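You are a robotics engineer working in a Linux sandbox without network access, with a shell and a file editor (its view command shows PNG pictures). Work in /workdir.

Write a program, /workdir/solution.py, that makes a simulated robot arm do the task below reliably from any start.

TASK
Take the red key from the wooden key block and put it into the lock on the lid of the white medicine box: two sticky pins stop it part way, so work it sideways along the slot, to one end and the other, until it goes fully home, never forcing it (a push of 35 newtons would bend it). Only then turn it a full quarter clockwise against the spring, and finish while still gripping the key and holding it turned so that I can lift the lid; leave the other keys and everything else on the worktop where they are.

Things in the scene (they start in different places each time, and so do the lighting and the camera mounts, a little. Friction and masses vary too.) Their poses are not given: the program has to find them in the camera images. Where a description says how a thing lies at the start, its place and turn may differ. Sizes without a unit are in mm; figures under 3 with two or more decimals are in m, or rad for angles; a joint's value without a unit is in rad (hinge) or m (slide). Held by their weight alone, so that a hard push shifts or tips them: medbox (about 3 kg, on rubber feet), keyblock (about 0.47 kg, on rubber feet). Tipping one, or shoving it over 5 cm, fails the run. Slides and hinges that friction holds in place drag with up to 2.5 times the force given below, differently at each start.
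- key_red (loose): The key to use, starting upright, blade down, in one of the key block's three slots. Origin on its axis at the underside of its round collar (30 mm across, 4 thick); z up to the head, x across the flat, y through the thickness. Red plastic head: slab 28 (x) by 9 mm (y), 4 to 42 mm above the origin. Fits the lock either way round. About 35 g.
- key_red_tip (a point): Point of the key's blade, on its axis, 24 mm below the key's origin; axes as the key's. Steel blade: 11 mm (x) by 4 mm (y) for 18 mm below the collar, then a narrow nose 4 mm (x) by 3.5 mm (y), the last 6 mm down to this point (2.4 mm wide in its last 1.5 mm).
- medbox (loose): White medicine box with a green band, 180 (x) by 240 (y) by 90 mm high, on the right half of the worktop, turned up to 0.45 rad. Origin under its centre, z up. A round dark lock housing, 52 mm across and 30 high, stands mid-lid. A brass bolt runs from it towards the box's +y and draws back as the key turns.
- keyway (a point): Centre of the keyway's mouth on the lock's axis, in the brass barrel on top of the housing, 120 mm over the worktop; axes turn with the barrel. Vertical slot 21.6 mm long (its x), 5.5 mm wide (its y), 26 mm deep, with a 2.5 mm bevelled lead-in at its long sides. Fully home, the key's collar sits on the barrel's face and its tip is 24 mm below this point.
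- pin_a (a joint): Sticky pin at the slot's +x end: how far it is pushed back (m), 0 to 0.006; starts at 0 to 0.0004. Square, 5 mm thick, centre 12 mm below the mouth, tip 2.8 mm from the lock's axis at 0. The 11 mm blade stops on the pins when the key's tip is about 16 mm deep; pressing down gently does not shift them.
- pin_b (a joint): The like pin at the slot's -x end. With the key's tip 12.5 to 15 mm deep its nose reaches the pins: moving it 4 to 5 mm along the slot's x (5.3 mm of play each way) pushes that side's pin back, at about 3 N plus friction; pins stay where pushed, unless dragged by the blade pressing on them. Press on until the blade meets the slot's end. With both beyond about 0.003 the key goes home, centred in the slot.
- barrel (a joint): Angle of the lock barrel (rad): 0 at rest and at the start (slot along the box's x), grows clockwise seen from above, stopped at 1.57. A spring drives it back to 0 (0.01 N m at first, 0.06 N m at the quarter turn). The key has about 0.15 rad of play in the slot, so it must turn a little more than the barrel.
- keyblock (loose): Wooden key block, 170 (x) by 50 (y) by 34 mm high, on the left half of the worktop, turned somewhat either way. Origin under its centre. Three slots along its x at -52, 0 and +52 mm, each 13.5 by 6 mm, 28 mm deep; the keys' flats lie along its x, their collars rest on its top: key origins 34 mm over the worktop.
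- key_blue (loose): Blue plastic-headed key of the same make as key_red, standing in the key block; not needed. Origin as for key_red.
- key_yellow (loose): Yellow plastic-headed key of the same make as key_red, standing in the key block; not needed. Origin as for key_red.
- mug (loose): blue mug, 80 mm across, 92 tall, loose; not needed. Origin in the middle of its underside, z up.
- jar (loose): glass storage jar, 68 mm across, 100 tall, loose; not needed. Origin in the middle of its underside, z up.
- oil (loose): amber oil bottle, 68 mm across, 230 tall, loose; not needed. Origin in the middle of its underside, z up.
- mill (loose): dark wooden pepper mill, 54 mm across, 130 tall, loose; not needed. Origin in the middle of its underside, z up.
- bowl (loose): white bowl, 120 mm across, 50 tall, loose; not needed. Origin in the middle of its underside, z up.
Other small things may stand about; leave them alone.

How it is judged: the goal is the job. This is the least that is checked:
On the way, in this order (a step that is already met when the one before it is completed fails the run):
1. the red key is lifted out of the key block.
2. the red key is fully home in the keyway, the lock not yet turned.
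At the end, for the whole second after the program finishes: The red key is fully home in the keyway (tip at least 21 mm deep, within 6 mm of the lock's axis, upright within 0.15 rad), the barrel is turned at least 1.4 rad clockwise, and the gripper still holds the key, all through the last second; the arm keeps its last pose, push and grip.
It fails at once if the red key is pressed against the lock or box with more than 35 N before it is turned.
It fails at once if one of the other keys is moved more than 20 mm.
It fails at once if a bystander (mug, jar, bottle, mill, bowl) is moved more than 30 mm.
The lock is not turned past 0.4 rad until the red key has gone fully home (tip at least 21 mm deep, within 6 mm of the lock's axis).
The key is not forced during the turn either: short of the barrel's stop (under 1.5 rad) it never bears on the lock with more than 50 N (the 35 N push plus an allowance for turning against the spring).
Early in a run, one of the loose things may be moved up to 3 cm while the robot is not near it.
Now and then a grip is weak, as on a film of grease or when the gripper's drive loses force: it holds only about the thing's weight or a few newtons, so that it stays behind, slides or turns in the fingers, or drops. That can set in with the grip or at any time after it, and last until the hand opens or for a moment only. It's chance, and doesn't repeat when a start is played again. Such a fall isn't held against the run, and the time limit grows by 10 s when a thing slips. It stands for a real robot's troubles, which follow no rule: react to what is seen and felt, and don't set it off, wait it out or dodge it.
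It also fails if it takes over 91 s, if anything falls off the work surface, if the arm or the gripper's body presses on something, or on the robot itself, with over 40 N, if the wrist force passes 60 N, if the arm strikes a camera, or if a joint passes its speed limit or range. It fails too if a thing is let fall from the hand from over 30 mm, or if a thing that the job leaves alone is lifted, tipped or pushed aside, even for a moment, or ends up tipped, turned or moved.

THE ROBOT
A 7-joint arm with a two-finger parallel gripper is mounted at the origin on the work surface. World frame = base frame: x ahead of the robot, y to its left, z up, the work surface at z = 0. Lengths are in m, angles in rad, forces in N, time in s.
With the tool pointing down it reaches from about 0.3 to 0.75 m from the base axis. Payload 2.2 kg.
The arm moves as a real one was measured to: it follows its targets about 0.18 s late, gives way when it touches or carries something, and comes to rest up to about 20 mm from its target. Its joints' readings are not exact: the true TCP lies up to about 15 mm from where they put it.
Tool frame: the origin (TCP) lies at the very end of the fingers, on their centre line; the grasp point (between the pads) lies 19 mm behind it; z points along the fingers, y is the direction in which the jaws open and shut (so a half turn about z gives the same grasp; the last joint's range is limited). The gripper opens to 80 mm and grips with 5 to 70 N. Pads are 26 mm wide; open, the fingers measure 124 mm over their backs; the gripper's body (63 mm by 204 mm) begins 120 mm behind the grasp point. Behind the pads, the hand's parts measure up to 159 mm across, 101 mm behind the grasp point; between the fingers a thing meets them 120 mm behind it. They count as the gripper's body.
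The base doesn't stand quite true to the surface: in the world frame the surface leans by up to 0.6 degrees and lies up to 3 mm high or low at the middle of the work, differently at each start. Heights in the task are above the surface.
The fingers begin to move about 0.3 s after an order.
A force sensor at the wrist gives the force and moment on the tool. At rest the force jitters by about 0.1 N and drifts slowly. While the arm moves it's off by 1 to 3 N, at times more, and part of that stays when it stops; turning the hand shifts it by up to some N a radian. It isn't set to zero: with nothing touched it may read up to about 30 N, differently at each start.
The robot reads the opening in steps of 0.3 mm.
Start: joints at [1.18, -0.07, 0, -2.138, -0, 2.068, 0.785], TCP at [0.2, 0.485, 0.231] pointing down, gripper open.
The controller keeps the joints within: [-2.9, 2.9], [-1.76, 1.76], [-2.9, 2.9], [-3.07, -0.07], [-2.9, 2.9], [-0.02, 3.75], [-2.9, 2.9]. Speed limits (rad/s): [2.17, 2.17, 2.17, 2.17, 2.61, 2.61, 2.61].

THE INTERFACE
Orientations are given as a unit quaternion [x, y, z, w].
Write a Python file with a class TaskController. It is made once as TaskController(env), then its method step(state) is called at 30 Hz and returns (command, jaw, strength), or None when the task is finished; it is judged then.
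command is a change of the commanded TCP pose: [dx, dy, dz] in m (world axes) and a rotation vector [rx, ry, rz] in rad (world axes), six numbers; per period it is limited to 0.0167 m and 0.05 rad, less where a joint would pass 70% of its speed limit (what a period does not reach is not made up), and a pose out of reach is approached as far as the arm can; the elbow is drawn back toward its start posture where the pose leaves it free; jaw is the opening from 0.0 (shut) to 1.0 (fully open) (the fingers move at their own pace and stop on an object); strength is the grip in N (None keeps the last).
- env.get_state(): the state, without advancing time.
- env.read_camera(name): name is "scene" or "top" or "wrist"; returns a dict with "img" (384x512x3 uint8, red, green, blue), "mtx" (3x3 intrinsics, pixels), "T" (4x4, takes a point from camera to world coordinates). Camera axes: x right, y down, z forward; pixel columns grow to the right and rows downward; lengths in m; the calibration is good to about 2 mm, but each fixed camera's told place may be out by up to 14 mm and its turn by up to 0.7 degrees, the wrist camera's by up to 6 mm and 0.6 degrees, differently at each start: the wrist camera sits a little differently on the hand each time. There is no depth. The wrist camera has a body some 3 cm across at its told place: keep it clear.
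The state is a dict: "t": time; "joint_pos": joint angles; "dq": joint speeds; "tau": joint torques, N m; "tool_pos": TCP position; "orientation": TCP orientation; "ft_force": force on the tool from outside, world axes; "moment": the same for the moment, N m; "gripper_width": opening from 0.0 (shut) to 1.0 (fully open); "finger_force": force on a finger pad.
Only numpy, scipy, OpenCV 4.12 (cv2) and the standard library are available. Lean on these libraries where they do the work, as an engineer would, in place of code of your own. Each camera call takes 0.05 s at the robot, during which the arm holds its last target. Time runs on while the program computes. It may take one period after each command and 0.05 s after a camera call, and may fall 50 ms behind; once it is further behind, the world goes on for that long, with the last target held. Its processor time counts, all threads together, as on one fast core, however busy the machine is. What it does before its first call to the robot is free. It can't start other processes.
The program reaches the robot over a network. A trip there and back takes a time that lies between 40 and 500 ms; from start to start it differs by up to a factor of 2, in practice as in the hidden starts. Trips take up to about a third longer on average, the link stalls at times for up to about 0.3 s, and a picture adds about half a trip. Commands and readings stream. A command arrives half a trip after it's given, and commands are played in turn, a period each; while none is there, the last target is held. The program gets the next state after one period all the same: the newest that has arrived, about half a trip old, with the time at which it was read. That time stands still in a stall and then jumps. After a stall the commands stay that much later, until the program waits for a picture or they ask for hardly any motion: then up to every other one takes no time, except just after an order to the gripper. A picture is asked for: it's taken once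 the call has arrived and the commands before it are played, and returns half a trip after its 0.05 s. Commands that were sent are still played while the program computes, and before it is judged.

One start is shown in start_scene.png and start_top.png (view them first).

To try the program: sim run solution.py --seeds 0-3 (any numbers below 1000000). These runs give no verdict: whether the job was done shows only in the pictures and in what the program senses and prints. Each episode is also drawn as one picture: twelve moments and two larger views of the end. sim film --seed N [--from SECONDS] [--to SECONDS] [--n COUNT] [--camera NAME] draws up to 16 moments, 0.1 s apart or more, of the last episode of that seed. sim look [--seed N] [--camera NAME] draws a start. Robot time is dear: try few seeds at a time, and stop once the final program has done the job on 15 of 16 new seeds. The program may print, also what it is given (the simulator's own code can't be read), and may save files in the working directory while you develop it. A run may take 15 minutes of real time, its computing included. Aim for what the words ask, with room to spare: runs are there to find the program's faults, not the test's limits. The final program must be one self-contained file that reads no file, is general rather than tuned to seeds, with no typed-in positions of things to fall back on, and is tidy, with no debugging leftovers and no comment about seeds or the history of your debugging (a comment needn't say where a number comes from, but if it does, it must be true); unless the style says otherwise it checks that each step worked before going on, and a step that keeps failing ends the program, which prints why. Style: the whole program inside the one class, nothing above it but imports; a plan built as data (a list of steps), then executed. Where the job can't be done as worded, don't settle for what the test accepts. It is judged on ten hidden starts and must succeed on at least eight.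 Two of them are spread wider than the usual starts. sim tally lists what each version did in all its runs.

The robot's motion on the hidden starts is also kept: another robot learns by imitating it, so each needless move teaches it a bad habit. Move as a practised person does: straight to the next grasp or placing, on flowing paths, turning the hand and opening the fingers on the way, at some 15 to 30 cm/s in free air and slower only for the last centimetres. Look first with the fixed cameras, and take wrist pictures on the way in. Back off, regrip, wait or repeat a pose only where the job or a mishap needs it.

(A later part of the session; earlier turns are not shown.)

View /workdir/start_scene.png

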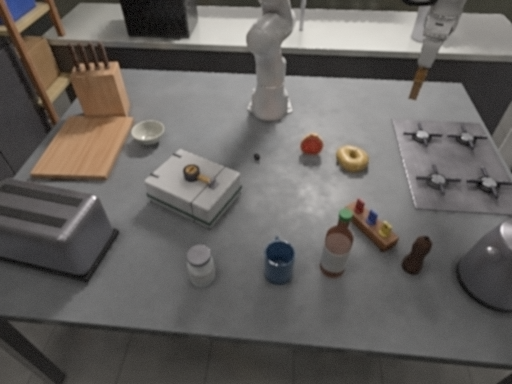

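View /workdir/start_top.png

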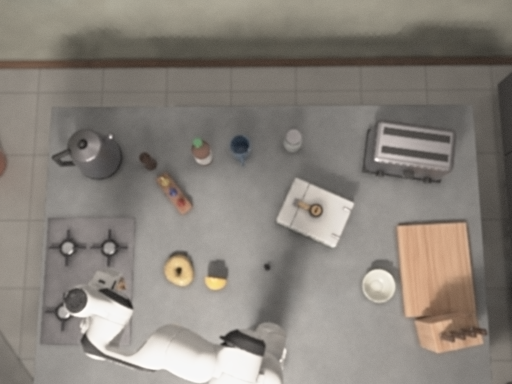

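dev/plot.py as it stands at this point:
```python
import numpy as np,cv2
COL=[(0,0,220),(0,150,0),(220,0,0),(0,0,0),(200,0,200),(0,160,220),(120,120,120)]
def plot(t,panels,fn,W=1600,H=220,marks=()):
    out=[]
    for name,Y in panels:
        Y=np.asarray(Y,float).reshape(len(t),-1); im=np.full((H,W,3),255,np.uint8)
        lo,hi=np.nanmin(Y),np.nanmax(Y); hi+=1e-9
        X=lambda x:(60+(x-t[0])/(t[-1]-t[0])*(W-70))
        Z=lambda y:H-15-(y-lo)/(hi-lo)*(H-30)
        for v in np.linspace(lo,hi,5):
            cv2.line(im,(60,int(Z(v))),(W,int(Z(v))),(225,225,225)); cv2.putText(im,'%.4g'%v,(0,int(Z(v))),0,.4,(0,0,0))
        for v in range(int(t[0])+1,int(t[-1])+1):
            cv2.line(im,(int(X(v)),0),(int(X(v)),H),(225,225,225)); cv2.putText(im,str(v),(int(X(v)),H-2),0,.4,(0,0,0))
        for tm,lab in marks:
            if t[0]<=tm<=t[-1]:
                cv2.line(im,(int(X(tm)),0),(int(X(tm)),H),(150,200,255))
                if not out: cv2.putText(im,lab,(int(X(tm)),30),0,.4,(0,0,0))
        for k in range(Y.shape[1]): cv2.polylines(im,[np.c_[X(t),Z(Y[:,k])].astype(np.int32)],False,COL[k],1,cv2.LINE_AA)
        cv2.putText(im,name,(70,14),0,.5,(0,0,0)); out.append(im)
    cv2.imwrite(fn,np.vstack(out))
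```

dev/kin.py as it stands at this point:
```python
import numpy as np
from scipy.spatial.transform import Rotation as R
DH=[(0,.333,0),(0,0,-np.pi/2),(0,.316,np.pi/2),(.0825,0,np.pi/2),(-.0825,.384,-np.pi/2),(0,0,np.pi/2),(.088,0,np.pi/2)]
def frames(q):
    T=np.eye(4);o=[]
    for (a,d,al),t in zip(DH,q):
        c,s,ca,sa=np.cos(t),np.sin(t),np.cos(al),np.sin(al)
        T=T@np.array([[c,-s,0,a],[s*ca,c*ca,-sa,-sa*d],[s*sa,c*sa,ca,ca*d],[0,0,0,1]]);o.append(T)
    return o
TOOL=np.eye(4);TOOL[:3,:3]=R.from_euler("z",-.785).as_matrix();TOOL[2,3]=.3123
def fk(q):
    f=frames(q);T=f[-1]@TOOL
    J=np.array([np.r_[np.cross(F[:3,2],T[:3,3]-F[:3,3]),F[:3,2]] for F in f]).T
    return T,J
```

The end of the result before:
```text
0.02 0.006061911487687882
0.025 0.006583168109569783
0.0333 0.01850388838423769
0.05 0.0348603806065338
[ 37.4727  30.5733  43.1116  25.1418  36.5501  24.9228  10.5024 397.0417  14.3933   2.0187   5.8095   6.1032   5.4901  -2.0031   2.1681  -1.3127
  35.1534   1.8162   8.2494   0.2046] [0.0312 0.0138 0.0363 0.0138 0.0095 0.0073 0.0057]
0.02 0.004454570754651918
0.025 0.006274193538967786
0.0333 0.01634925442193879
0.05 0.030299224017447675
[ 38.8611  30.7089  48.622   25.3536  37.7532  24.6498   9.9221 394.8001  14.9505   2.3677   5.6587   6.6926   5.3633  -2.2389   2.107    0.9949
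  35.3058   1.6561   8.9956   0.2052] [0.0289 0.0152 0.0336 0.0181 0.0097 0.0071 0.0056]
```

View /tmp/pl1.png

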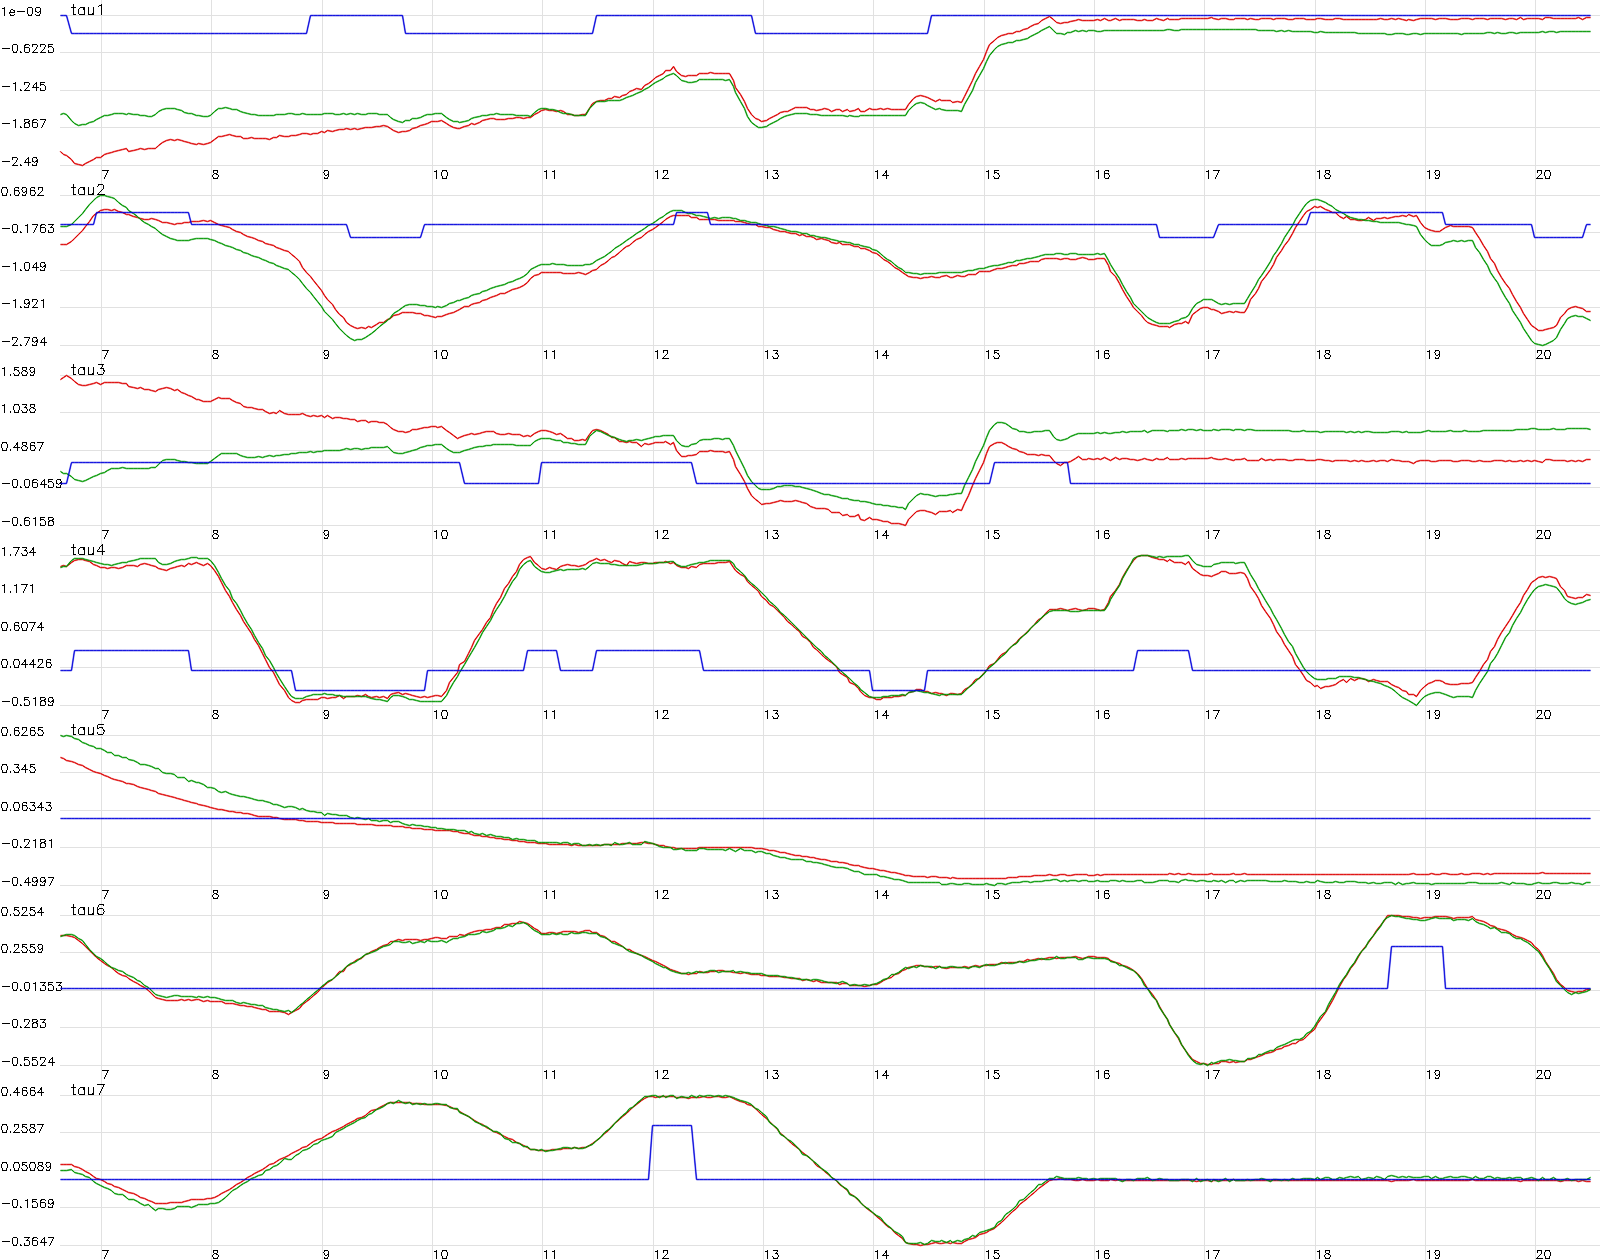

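```bash
cd /workdir; cat > /tmp/a.py <<'E'
import sys;sys.path.insert(0,'dev')
from plot import *
import pickle,kin
from kin import *
np.set_printoptions(precision=3,suppress=True,linewidth=150)
Kq=np.array([40,30,50,25,35,25,10.]);Dq=np.array([4,6,5,5,3,2,1.]);Kx=np.r_[[400]*3,[15]*3];Dx=np.r_[[37]*3,[2]*3]
for sid,lag in ((3759756807,8.25),(1313894670,9.)):
  log,pics=pickle.load(open(f'data/p1_{sid}.pkl','rb'))
  g=lambda k:np.array([l[k] for l in log]);t=g('t');Q=g('joint_pos');TAU=g('tau');DQ=g('dq')
  for gain in (.015,.0175,.02,.0225):
    q=log[0]['joint_pos'].copy();qc=[]
    for l in log:
        for it in range(2):
            T,J=fk(q);e=np.r_[l['cp']-T[:3,3],(R.from_quat(l['cq'])*R.from_matrix(T[:3,:3]).inv()).as_rotvec()]
            Ji=np.linalg.pinv(J);q=q+Ji@e
            if it==0: q=q+(np.eye(7)-Ji@J)[:,2]*(-q[2])*gain
        qc.append(q)
    qc=np.array(qc)
    m=np.where((t>4.5)&(t<29))[0]
    Js=np.array([fk(q)[1] for q in Q[m]]);Js[:,:3]+=np.cross(Js[:,3:].transpose(0,2,1),[0,0,.2053]).transpose(0,2,1)
    qd=np.array([np.interp(m-lag,np.arange(len(t)),qc[:,j]) for j in range(7)]).T
    e=qd-Q[m];w=Kx*np.einsum('nij,nj->ni',Js,e)-Dx*np.einsum('nij,nj->ni',Js,DQ[m])
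    tt=np.einsum('nij,ni->nj',Js,w)+Kq*e-Dq*DQ[m]
    k=(t[m]>6.6)&(t[m]<20);print(gain,np.std((tt-TAU[m])[k,0]),np.mean((tt-TAU[m])[k,0]))
    if gain==.02:
      for j in range(7):
        a=(DQ[m,j]>.004)&(DQ[m,j]<.06);b=(DQ[m,j]<-.004)&(DQ[m,j]>-.06)
        print('  j',j+1,a.sum(),b.sum(),np.median(tt[a,j]) if a.any() else None,np.median(tt[b,j]) if b.any() else None)
ims=[]
for sid in (3759756807,1313894670):
  log,pics=pickle.load(open(f'data/p1_{sid}.pkl','rb'))
  ims.append(np.hstack([cv2.resize(pics[k]['img'][y:y+160,x:x+160,::-1],None,fx=5,fy=5,interpolation=cv2.INTER_CUBIC) for k,x,y in((2,130,110),(5,180 if sid>2e9 else 230,110))]))
cv2.imwrite('/tmp/w.png',np.vstack(ims))
ims=[cv2.resize(pickle.load(open(f'data/p0_{i}.pkl','rb'))['wrist']['img'][190:330,40:380,::-1],None,fx=2,fy=2,interpolation=cv2.INTER_CUBIC) for i in range(12)]
cv2.imwrite('/tmp/f.png',np.vstack([np.hstack(ims[i:i+3]) for i in range(0,12,3)]))
E
python3 /tmp/a.py
```

View /tmp/w.png

View /tmp/f.png

```text
0.015 0.5613547558448532 0.8707008521529995
0.0175 0.3908593149304422 0.504114162091913
0.02 0.23572748249158712 0.23780468422320392
  j 1 0 304 None -0.45560139596057453
  j 2 100 58 0.293346910356493 -2.0747140029190514
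  j 3 320 7 -0.5577090078414173 -1.9197953755481683
  j 4 118 56 1.605415949148779 -0.397272628746278
  j 5 27 11 1.1403294008014364 -0.5484955772690117
  j 6 27 14 0.4285237887435863 -0.7395536684874058
  j 7 0 19 None -0.5707263993964455
0.0225 0.09956873173228141 0.041338488510134296
0.015 0.6419309775129132 0.8302579772738146
0.0175 0.4649837362117318 0.4301833632370487
0.02 0.3022004193387063 0.13794265083827428
  j 1 0 318 None -0.48711151306314515
  j 2 107 63 0.1527276533872568 -2.263706867536817
  j 3 337 8 -0.5278217973654584 -1.213235759046562
  j 4 146 53 1.6415613286618547 -0.372089737099404
  j 5 18 7 0.8848664676559694 -0.5028032111831765
  j 6 26 12 0.5208765520764296 -0.6440221152911518
  j 7 12 5 0.4212345081621406 -0.5046102264087355
0.0225 0.1580600324002305 -0.07867781139556437
```

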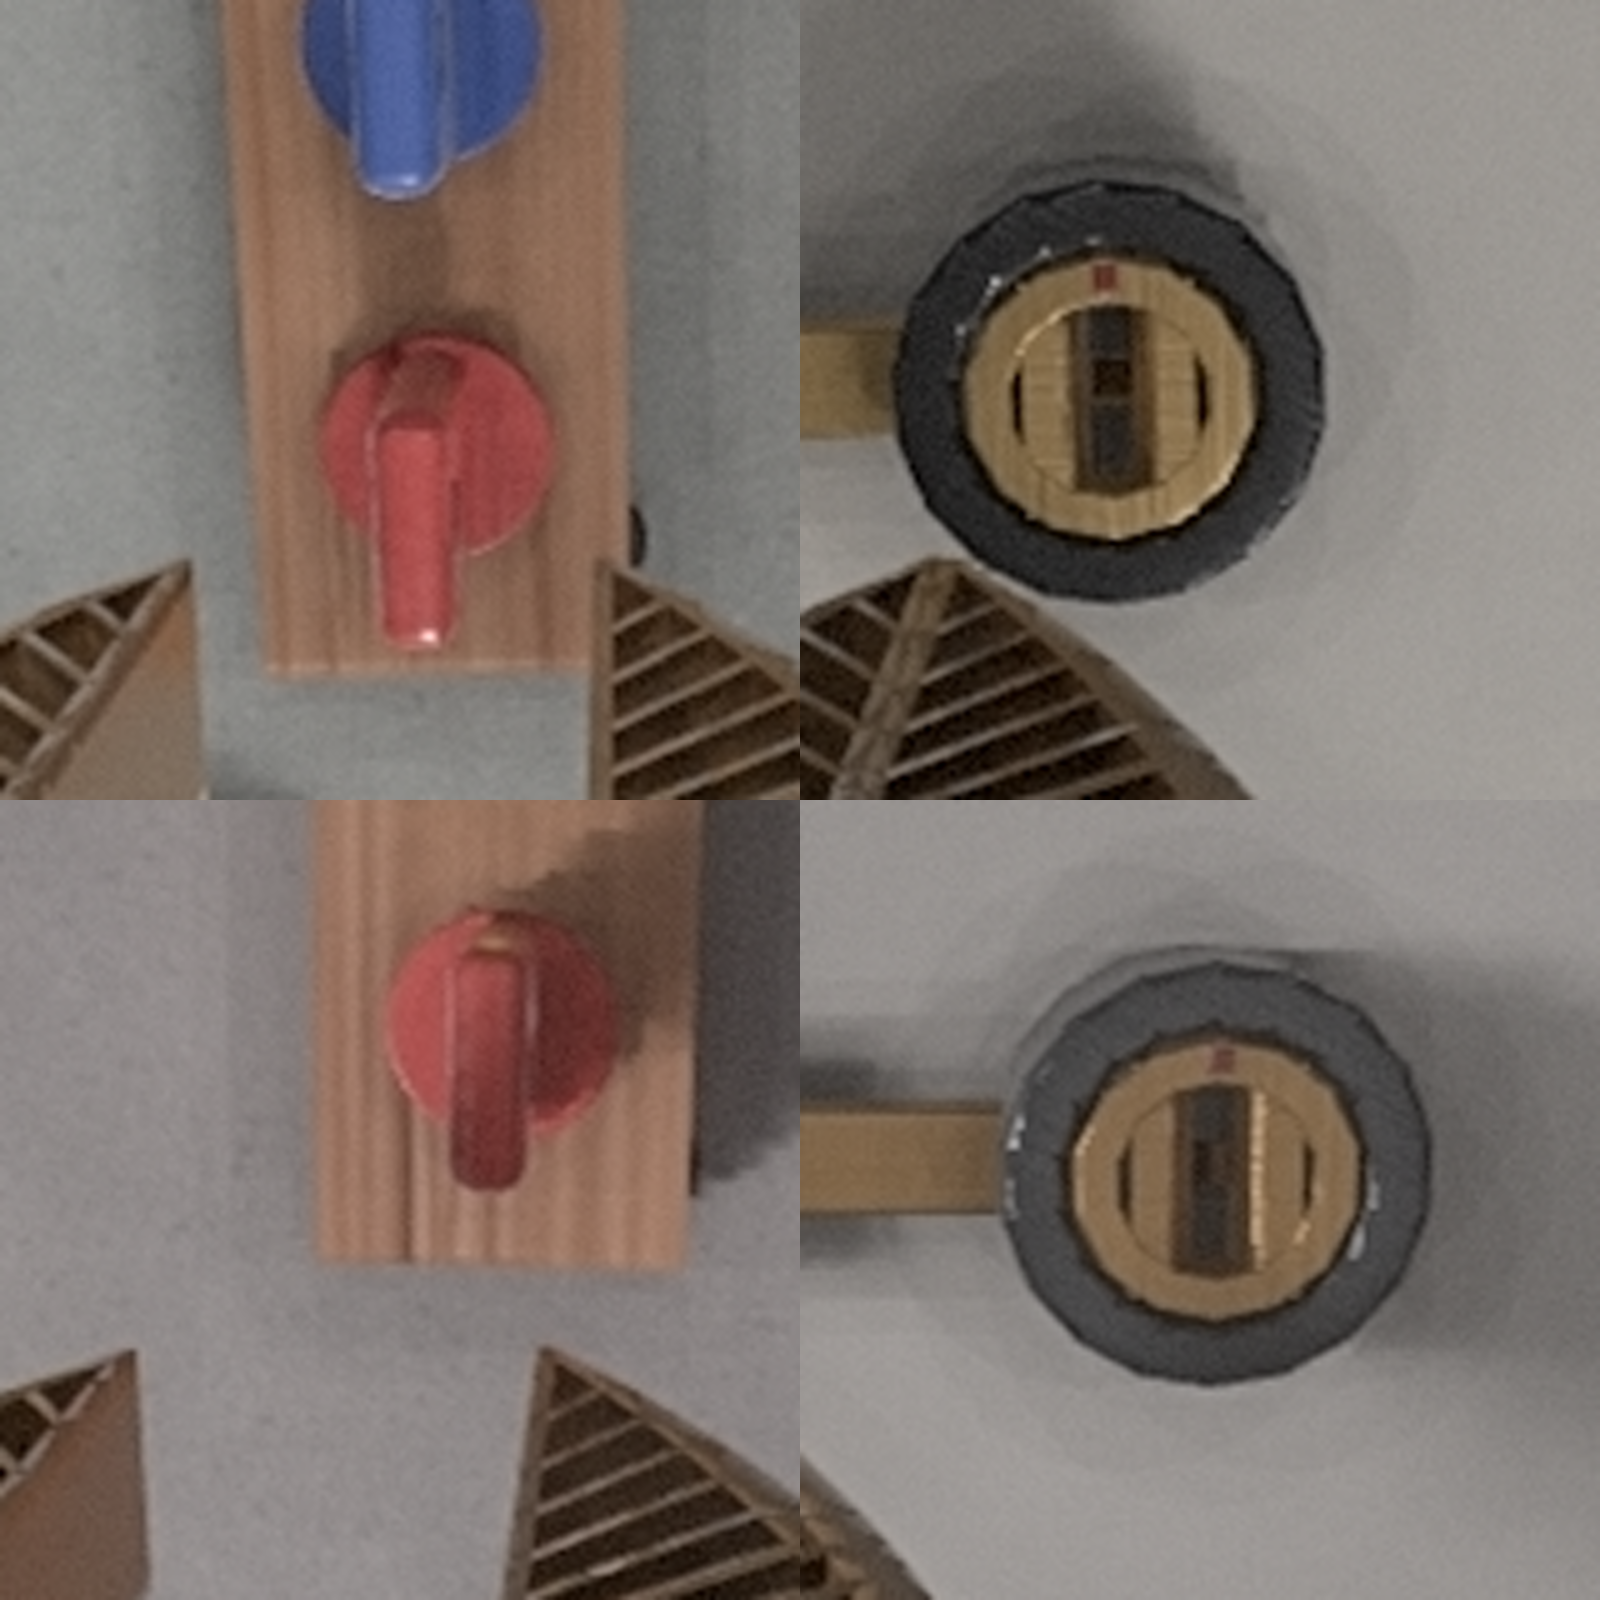

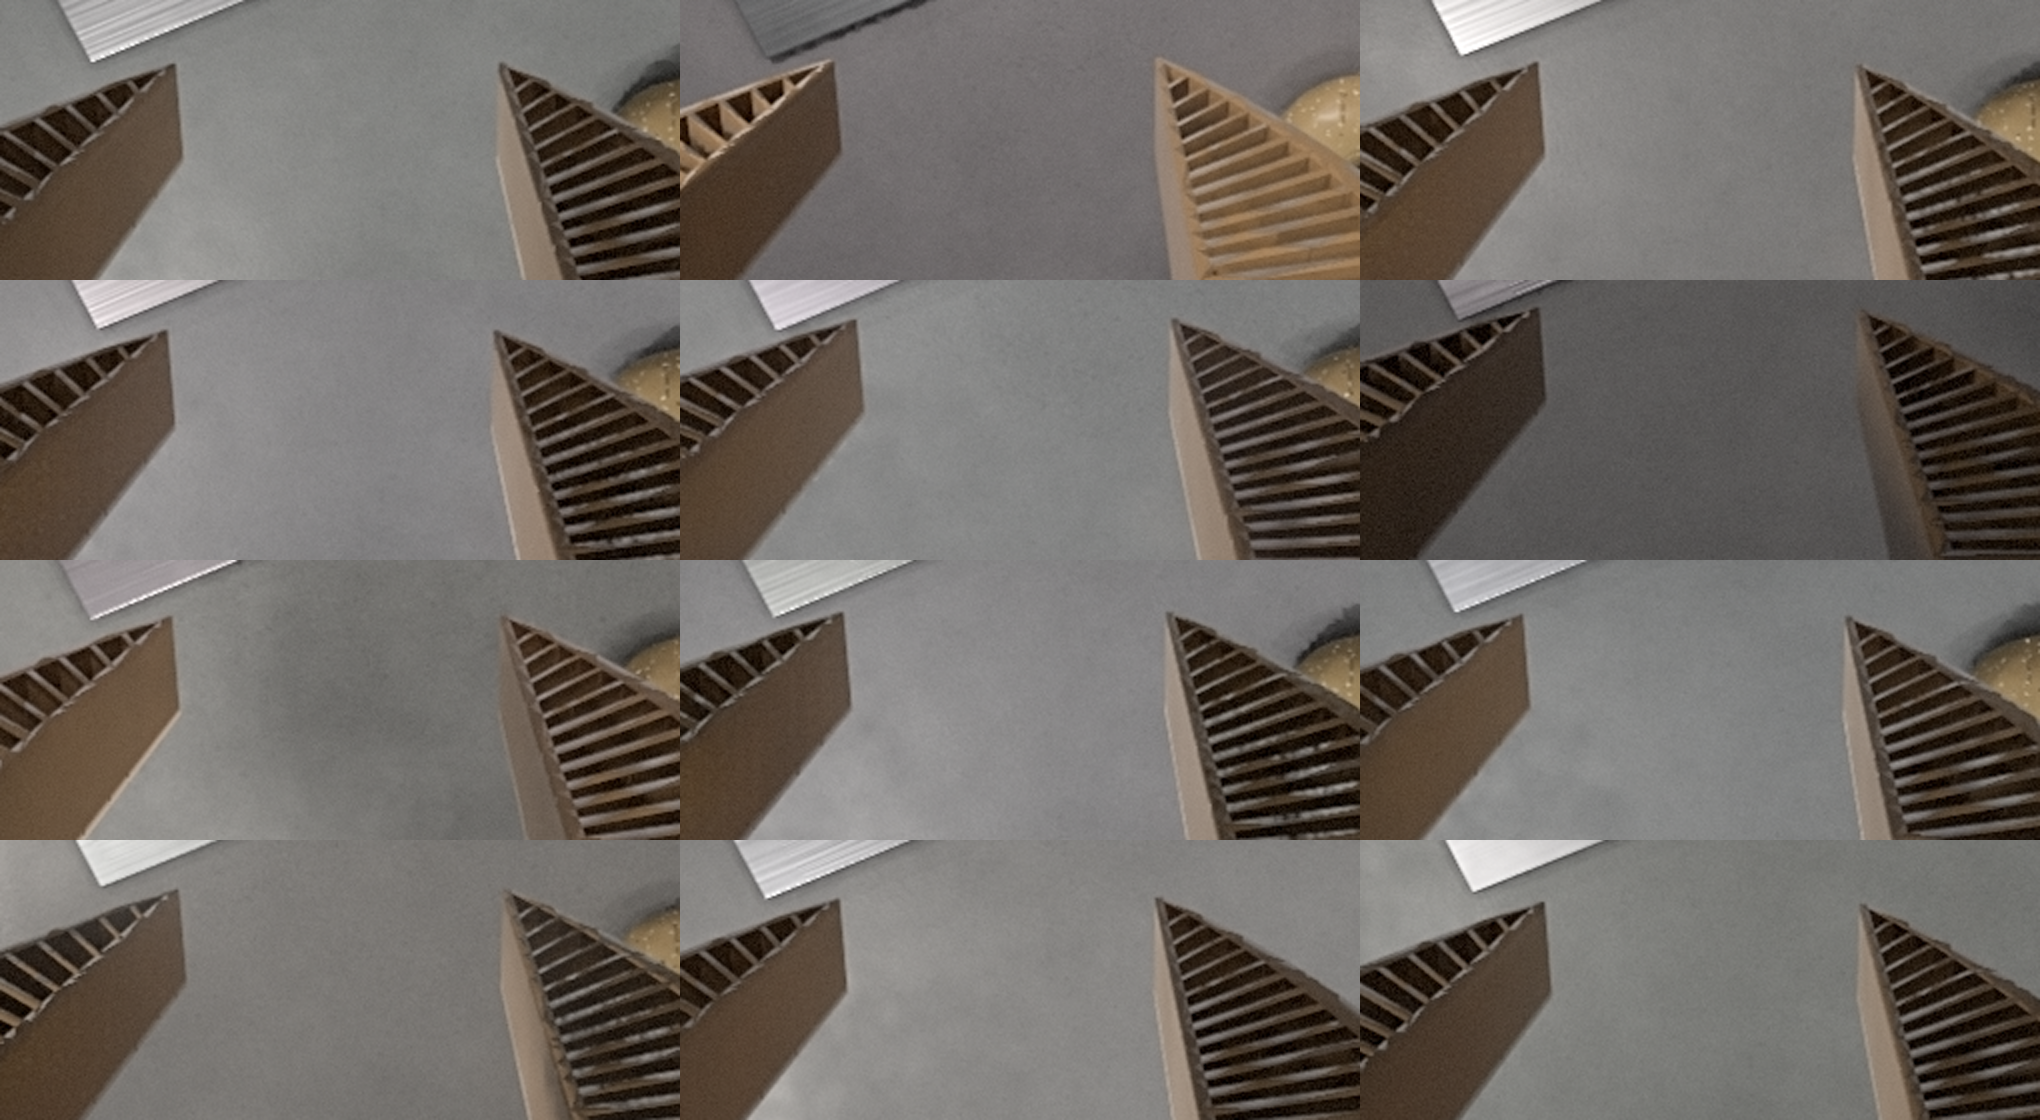

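```bash
cd /workdir; cat > /tmp/a.py <<'E'
import sys;sys.path.insert(0,'dev')
from plot import *
import pickle,kin
from kin import *
np.set_printoptions(precision=4,suppress=True,linewidth=150)
for i in range(12): print(pickle.load(open(f'data/p0_{i}.pkl','rb'))['state']['joint_pos'])
q0=np.array([1.18,-0.07,0,-2.138,0,2.068,.785]);T0=fk(q0)[0]
Kq=np.array([40,30,50,25,35,25,10.]);Dq=np.array([4,6,5,5,3,2,1.]);Kx=np.r_[[400]*3,[15]*3];Dx=np.r_[[37]*3,[2]*3]
for sid,lag in ((3759756807,8.25),(1313894670,9.)):
  log,pics=pickle.load(open(f'data/p1_{sid}.pkl','rb'))
  g=lambda k:np.array([l[k] for l in log]);t=g('t');Q=g('joint_pos');TAU=g('tau');DQ=g('dq')
  dp=T0[:3,3]-log[0]['tool_pos'];dR=R.from_quat(log[0]['orientation']).inv()*R.from_matrix(T0[:3,:3])
  for gain in (.0225,.025,.0275):
    q=q0.copy();qc=[]
    for l in log:
        for it in range(2):
            T,J=fk(q);e=np.r_[l['cp']+dp-T[:3,3],(R.from_quat(l['cq'])*dR*R.from_matrix(T[:3,:3]).inv()).as_rotvec()]
            Ji=np.linalg.pinv(J);q=q+Ji@e
            if it==0: q=q+(np.eye(7)-Ji@J)[:,2]*(-q[2])*gain
        qc.append(q)
    qc=np.array(qc)
    m=np.where((t>4.5)&(t<29))[0]
    Js=np.array([fk(q)[1] for q in Q[m]]);Js[:,:3]+=np.cross(Js[:,3:].transpose(0,2,1),[0,0,.2053]).transpose(0,2,1)
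    qd=np.array([np.interp(m-lag,np.arange(len(t)),qc[:,j]) for j in range(7)]).T
    e=qd-Q[m];w=Kx*np.einsum('nij,nj->ni',Js,e)-Dx*np.einsum('nij,nj->ni',Js,DQ[m])
    tt=np.einsum('nij,ni->nj',Js,w)+Kq*e-Dq*DQ[m]
    k=(t[m]>6.6)&(t[m]<20);print(gain,np.std((tt-TAU[m])[k,0]),np.mean((tt-TAU[m])[k],0))
    if gain==.025:
      for j in range(7):
        a=(DQ[m,j]>.004)&(DQ[m,j]<.06);b=(DQ[m,j]<-.004)&(DQ[m,j]>-.06)
        print('  j',j+1,a.sum(),b.sum(),np.median(tt[a,j]) if a.any() else None,np.median(tt[b,j]) if b.any() else None)
      print(Js[50,2])
E
python3 /tmp/a.py
```

```text
[ 1.18   -0.0642  0.     -2.138  -0.      2.0679  0.785 ]
[ 1.18   -0.0642  0.     -2.1381  0.      2.068   0.785 ]
[ 1.18   -0.0642  0.     -2.138  -0.      2.068   0.785 ]
[ 1.18   -0.0642 -0.     -2.138   0.      2.068   0.785 ]
[ 1.18   -0.0642  0.     -2.138   0.      2.068   0.785 ]
[ 1.18   -0.0642  0.     -2.1381  0.      2.068   0.785 ]
[ 1.18   -0.0642  0.     -2.138  -0.      2.068   0.785 ]
[ 1.18   -0.0642  0.     -2.1381  0.      2.068   0.785 ]
[ 1.18   -0.0642 -0.     -2.138   0.      2.068   0.785 ]
[ 1.18   -0.0642  0.     -2.138  -0.      2.068   0.785 ]
[ 1.18   -0.0642  0.     -2.138   0.      2.068   0.785 ]
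[ 1.18   -0.0642 -0.     -2.1381  0.      2.068   0.785 ]
0.0225 0.09605620125765107 [  0.2702  31.9928  -0.0471 -20.2625  -0.4059  -2.3527  -0.0105]
0.025 0.026373260488765246 [  0.1241  31.9931   0.138  -20.2631  -0.4275  -2.3528  -0.006 ]
  j 1 0 304 None -1.0251625970788887
  j 2 100 58 -0.6646712552074017 -3.0371676901897917
  j 3 320 7 0.6692807235855743 -1.6995558910430257
  j 4 118 56 2.060461338512215 0.06505135826416653
  j 5 27 11 0.968282365955046 -0.6587838895368936
  j 6 27 14 0.598224902834896 -0.5731818064834201
  j 7 0 19 None -0.5235117186710818
[ 0.     -0.5302 -0.0056  0.4138 -0.0021  0.0862 -0.    ]
0.0275 0.12379380905205865 [  0.0134  31.9937   0.2783 -20.2638  -0.444   -2.353   -0.0027]
0.0225 0.1503085139150886 [  0.3003  36.0286  -0.1378 -20.8671  -0.386   -2.3432  -0.0163]
0.025 0.031033909328374073 [  0.1393  36.0294   0.0726 -20.8685  -0.4331  -2.3435  -0.0071]
  j 1 0 318 None -1.0222827293085734
  j 2 107 63 -0.8012281974007032 -3.2259946931195724
  j 3 337 8 0.5216155240404319 -0.8506125398255072
  j 4 146 53 2.150043931683699 0.1503828024476713
  j 5 18 7 0.923584513143056 -0.7065576375149164
  j 6 26 12 0.6432361805241387 -0.5150044721270368
  j 7 12 5 0.5062890526013885 -0.49660582203882847
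[ 0.     -0.5755 -0.0125  0.4233 -0.0025  0.0855 -0.    ]
0.0275 0.08573495492808543 [  0.0169  36.0308   0.2326 -20.8701  -0.469   -2.344   -0.0001]
```

```bash
cd /workdir; cat > /tmp/a.py <<'E'
import sys;sys.path.insert(0,'dev')
import pickle,cv2,numpy as np
from scipy.spatial.transform import Rotation as R
np.set_printoptions(precision=1,suppress=True,linewidth=150)
d=pickle.load(open('data/p0_3.pkl','rb'));s=d['state'];w=d['wrist']
T=np.eye(4);T[:3,:3]=R.from_quat(s['orientation']).as_matrix();T[:3,3]=s['tool_pos']
X=np.linalg.inv(T)@w['T'];print(X[:3,3]*1e3)
def back(u,v,ax,val,sh=np.zeros(3)):
    r=X[:3,:3]@np.linalg.inv(w['mtx'])@[u,v,1];o=X[:3,3]+sh;return (o+r*(val-o[ax])/r[ax])*1e3
ims=[]
for i in range(12):
    im=pickle.load(open(f'data/p0_{i}.pkl','rb'))['wrist']['img'].astype(np.float32)
    im=cv2.GaussianBlur(im,(0,0),.7)
    f=(im[...,0]-im[...,2])/(im.sum(2)+30)
    ims.append(cv2.resize(np.clip(f*1500+60,0,255).astype(np.uint8)[190:384,0:400],None,fx=1.5,fy=1.5))
cv2.imwrite('/tmp/f.png',np.vstack([np.hstack(ims[i:i+3]) for i in range(0,12,3)]))
cv2.imwrite('/tmp/w.png',cv2.resize(w['img'][190:384,0:400,::-1],None,fx=4,fy=4,interpolation=cv2.INTER_CUBIC))
for uv in [(123.5,215),(127,262),(90,310),(287.5,215),(286,262),(297,330)]: print(uv,back(*uv,2,0),back(*uv,1,-.04 if uv[0]<200 else .04))
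E
python3 /tmp/a.py
```

View /tmp/f.png

View /tmp/w.png

```text
[  66.4   26.2 -184.9]
(123.5, 215) [ 11.6 -39.5   0. ] [ 11.2 -40.    1.4]
(127, 262) [-13.6 -39.7   0. ] [-14.  -40.    0.9]
(90, 310) [-41.  -61.4   0. ] [-14.8 -40.  -45.2]
(287.5, 215) [11.6 42.7  0. ] [ 20.5  40.  -29.8]
(286, 262) [-13.6  42.4   0. ] [ -1.9  40.  -27.1]
(297, 330) [-52.9  49.    0. ] [ -5.8  40.  -73.1]
```

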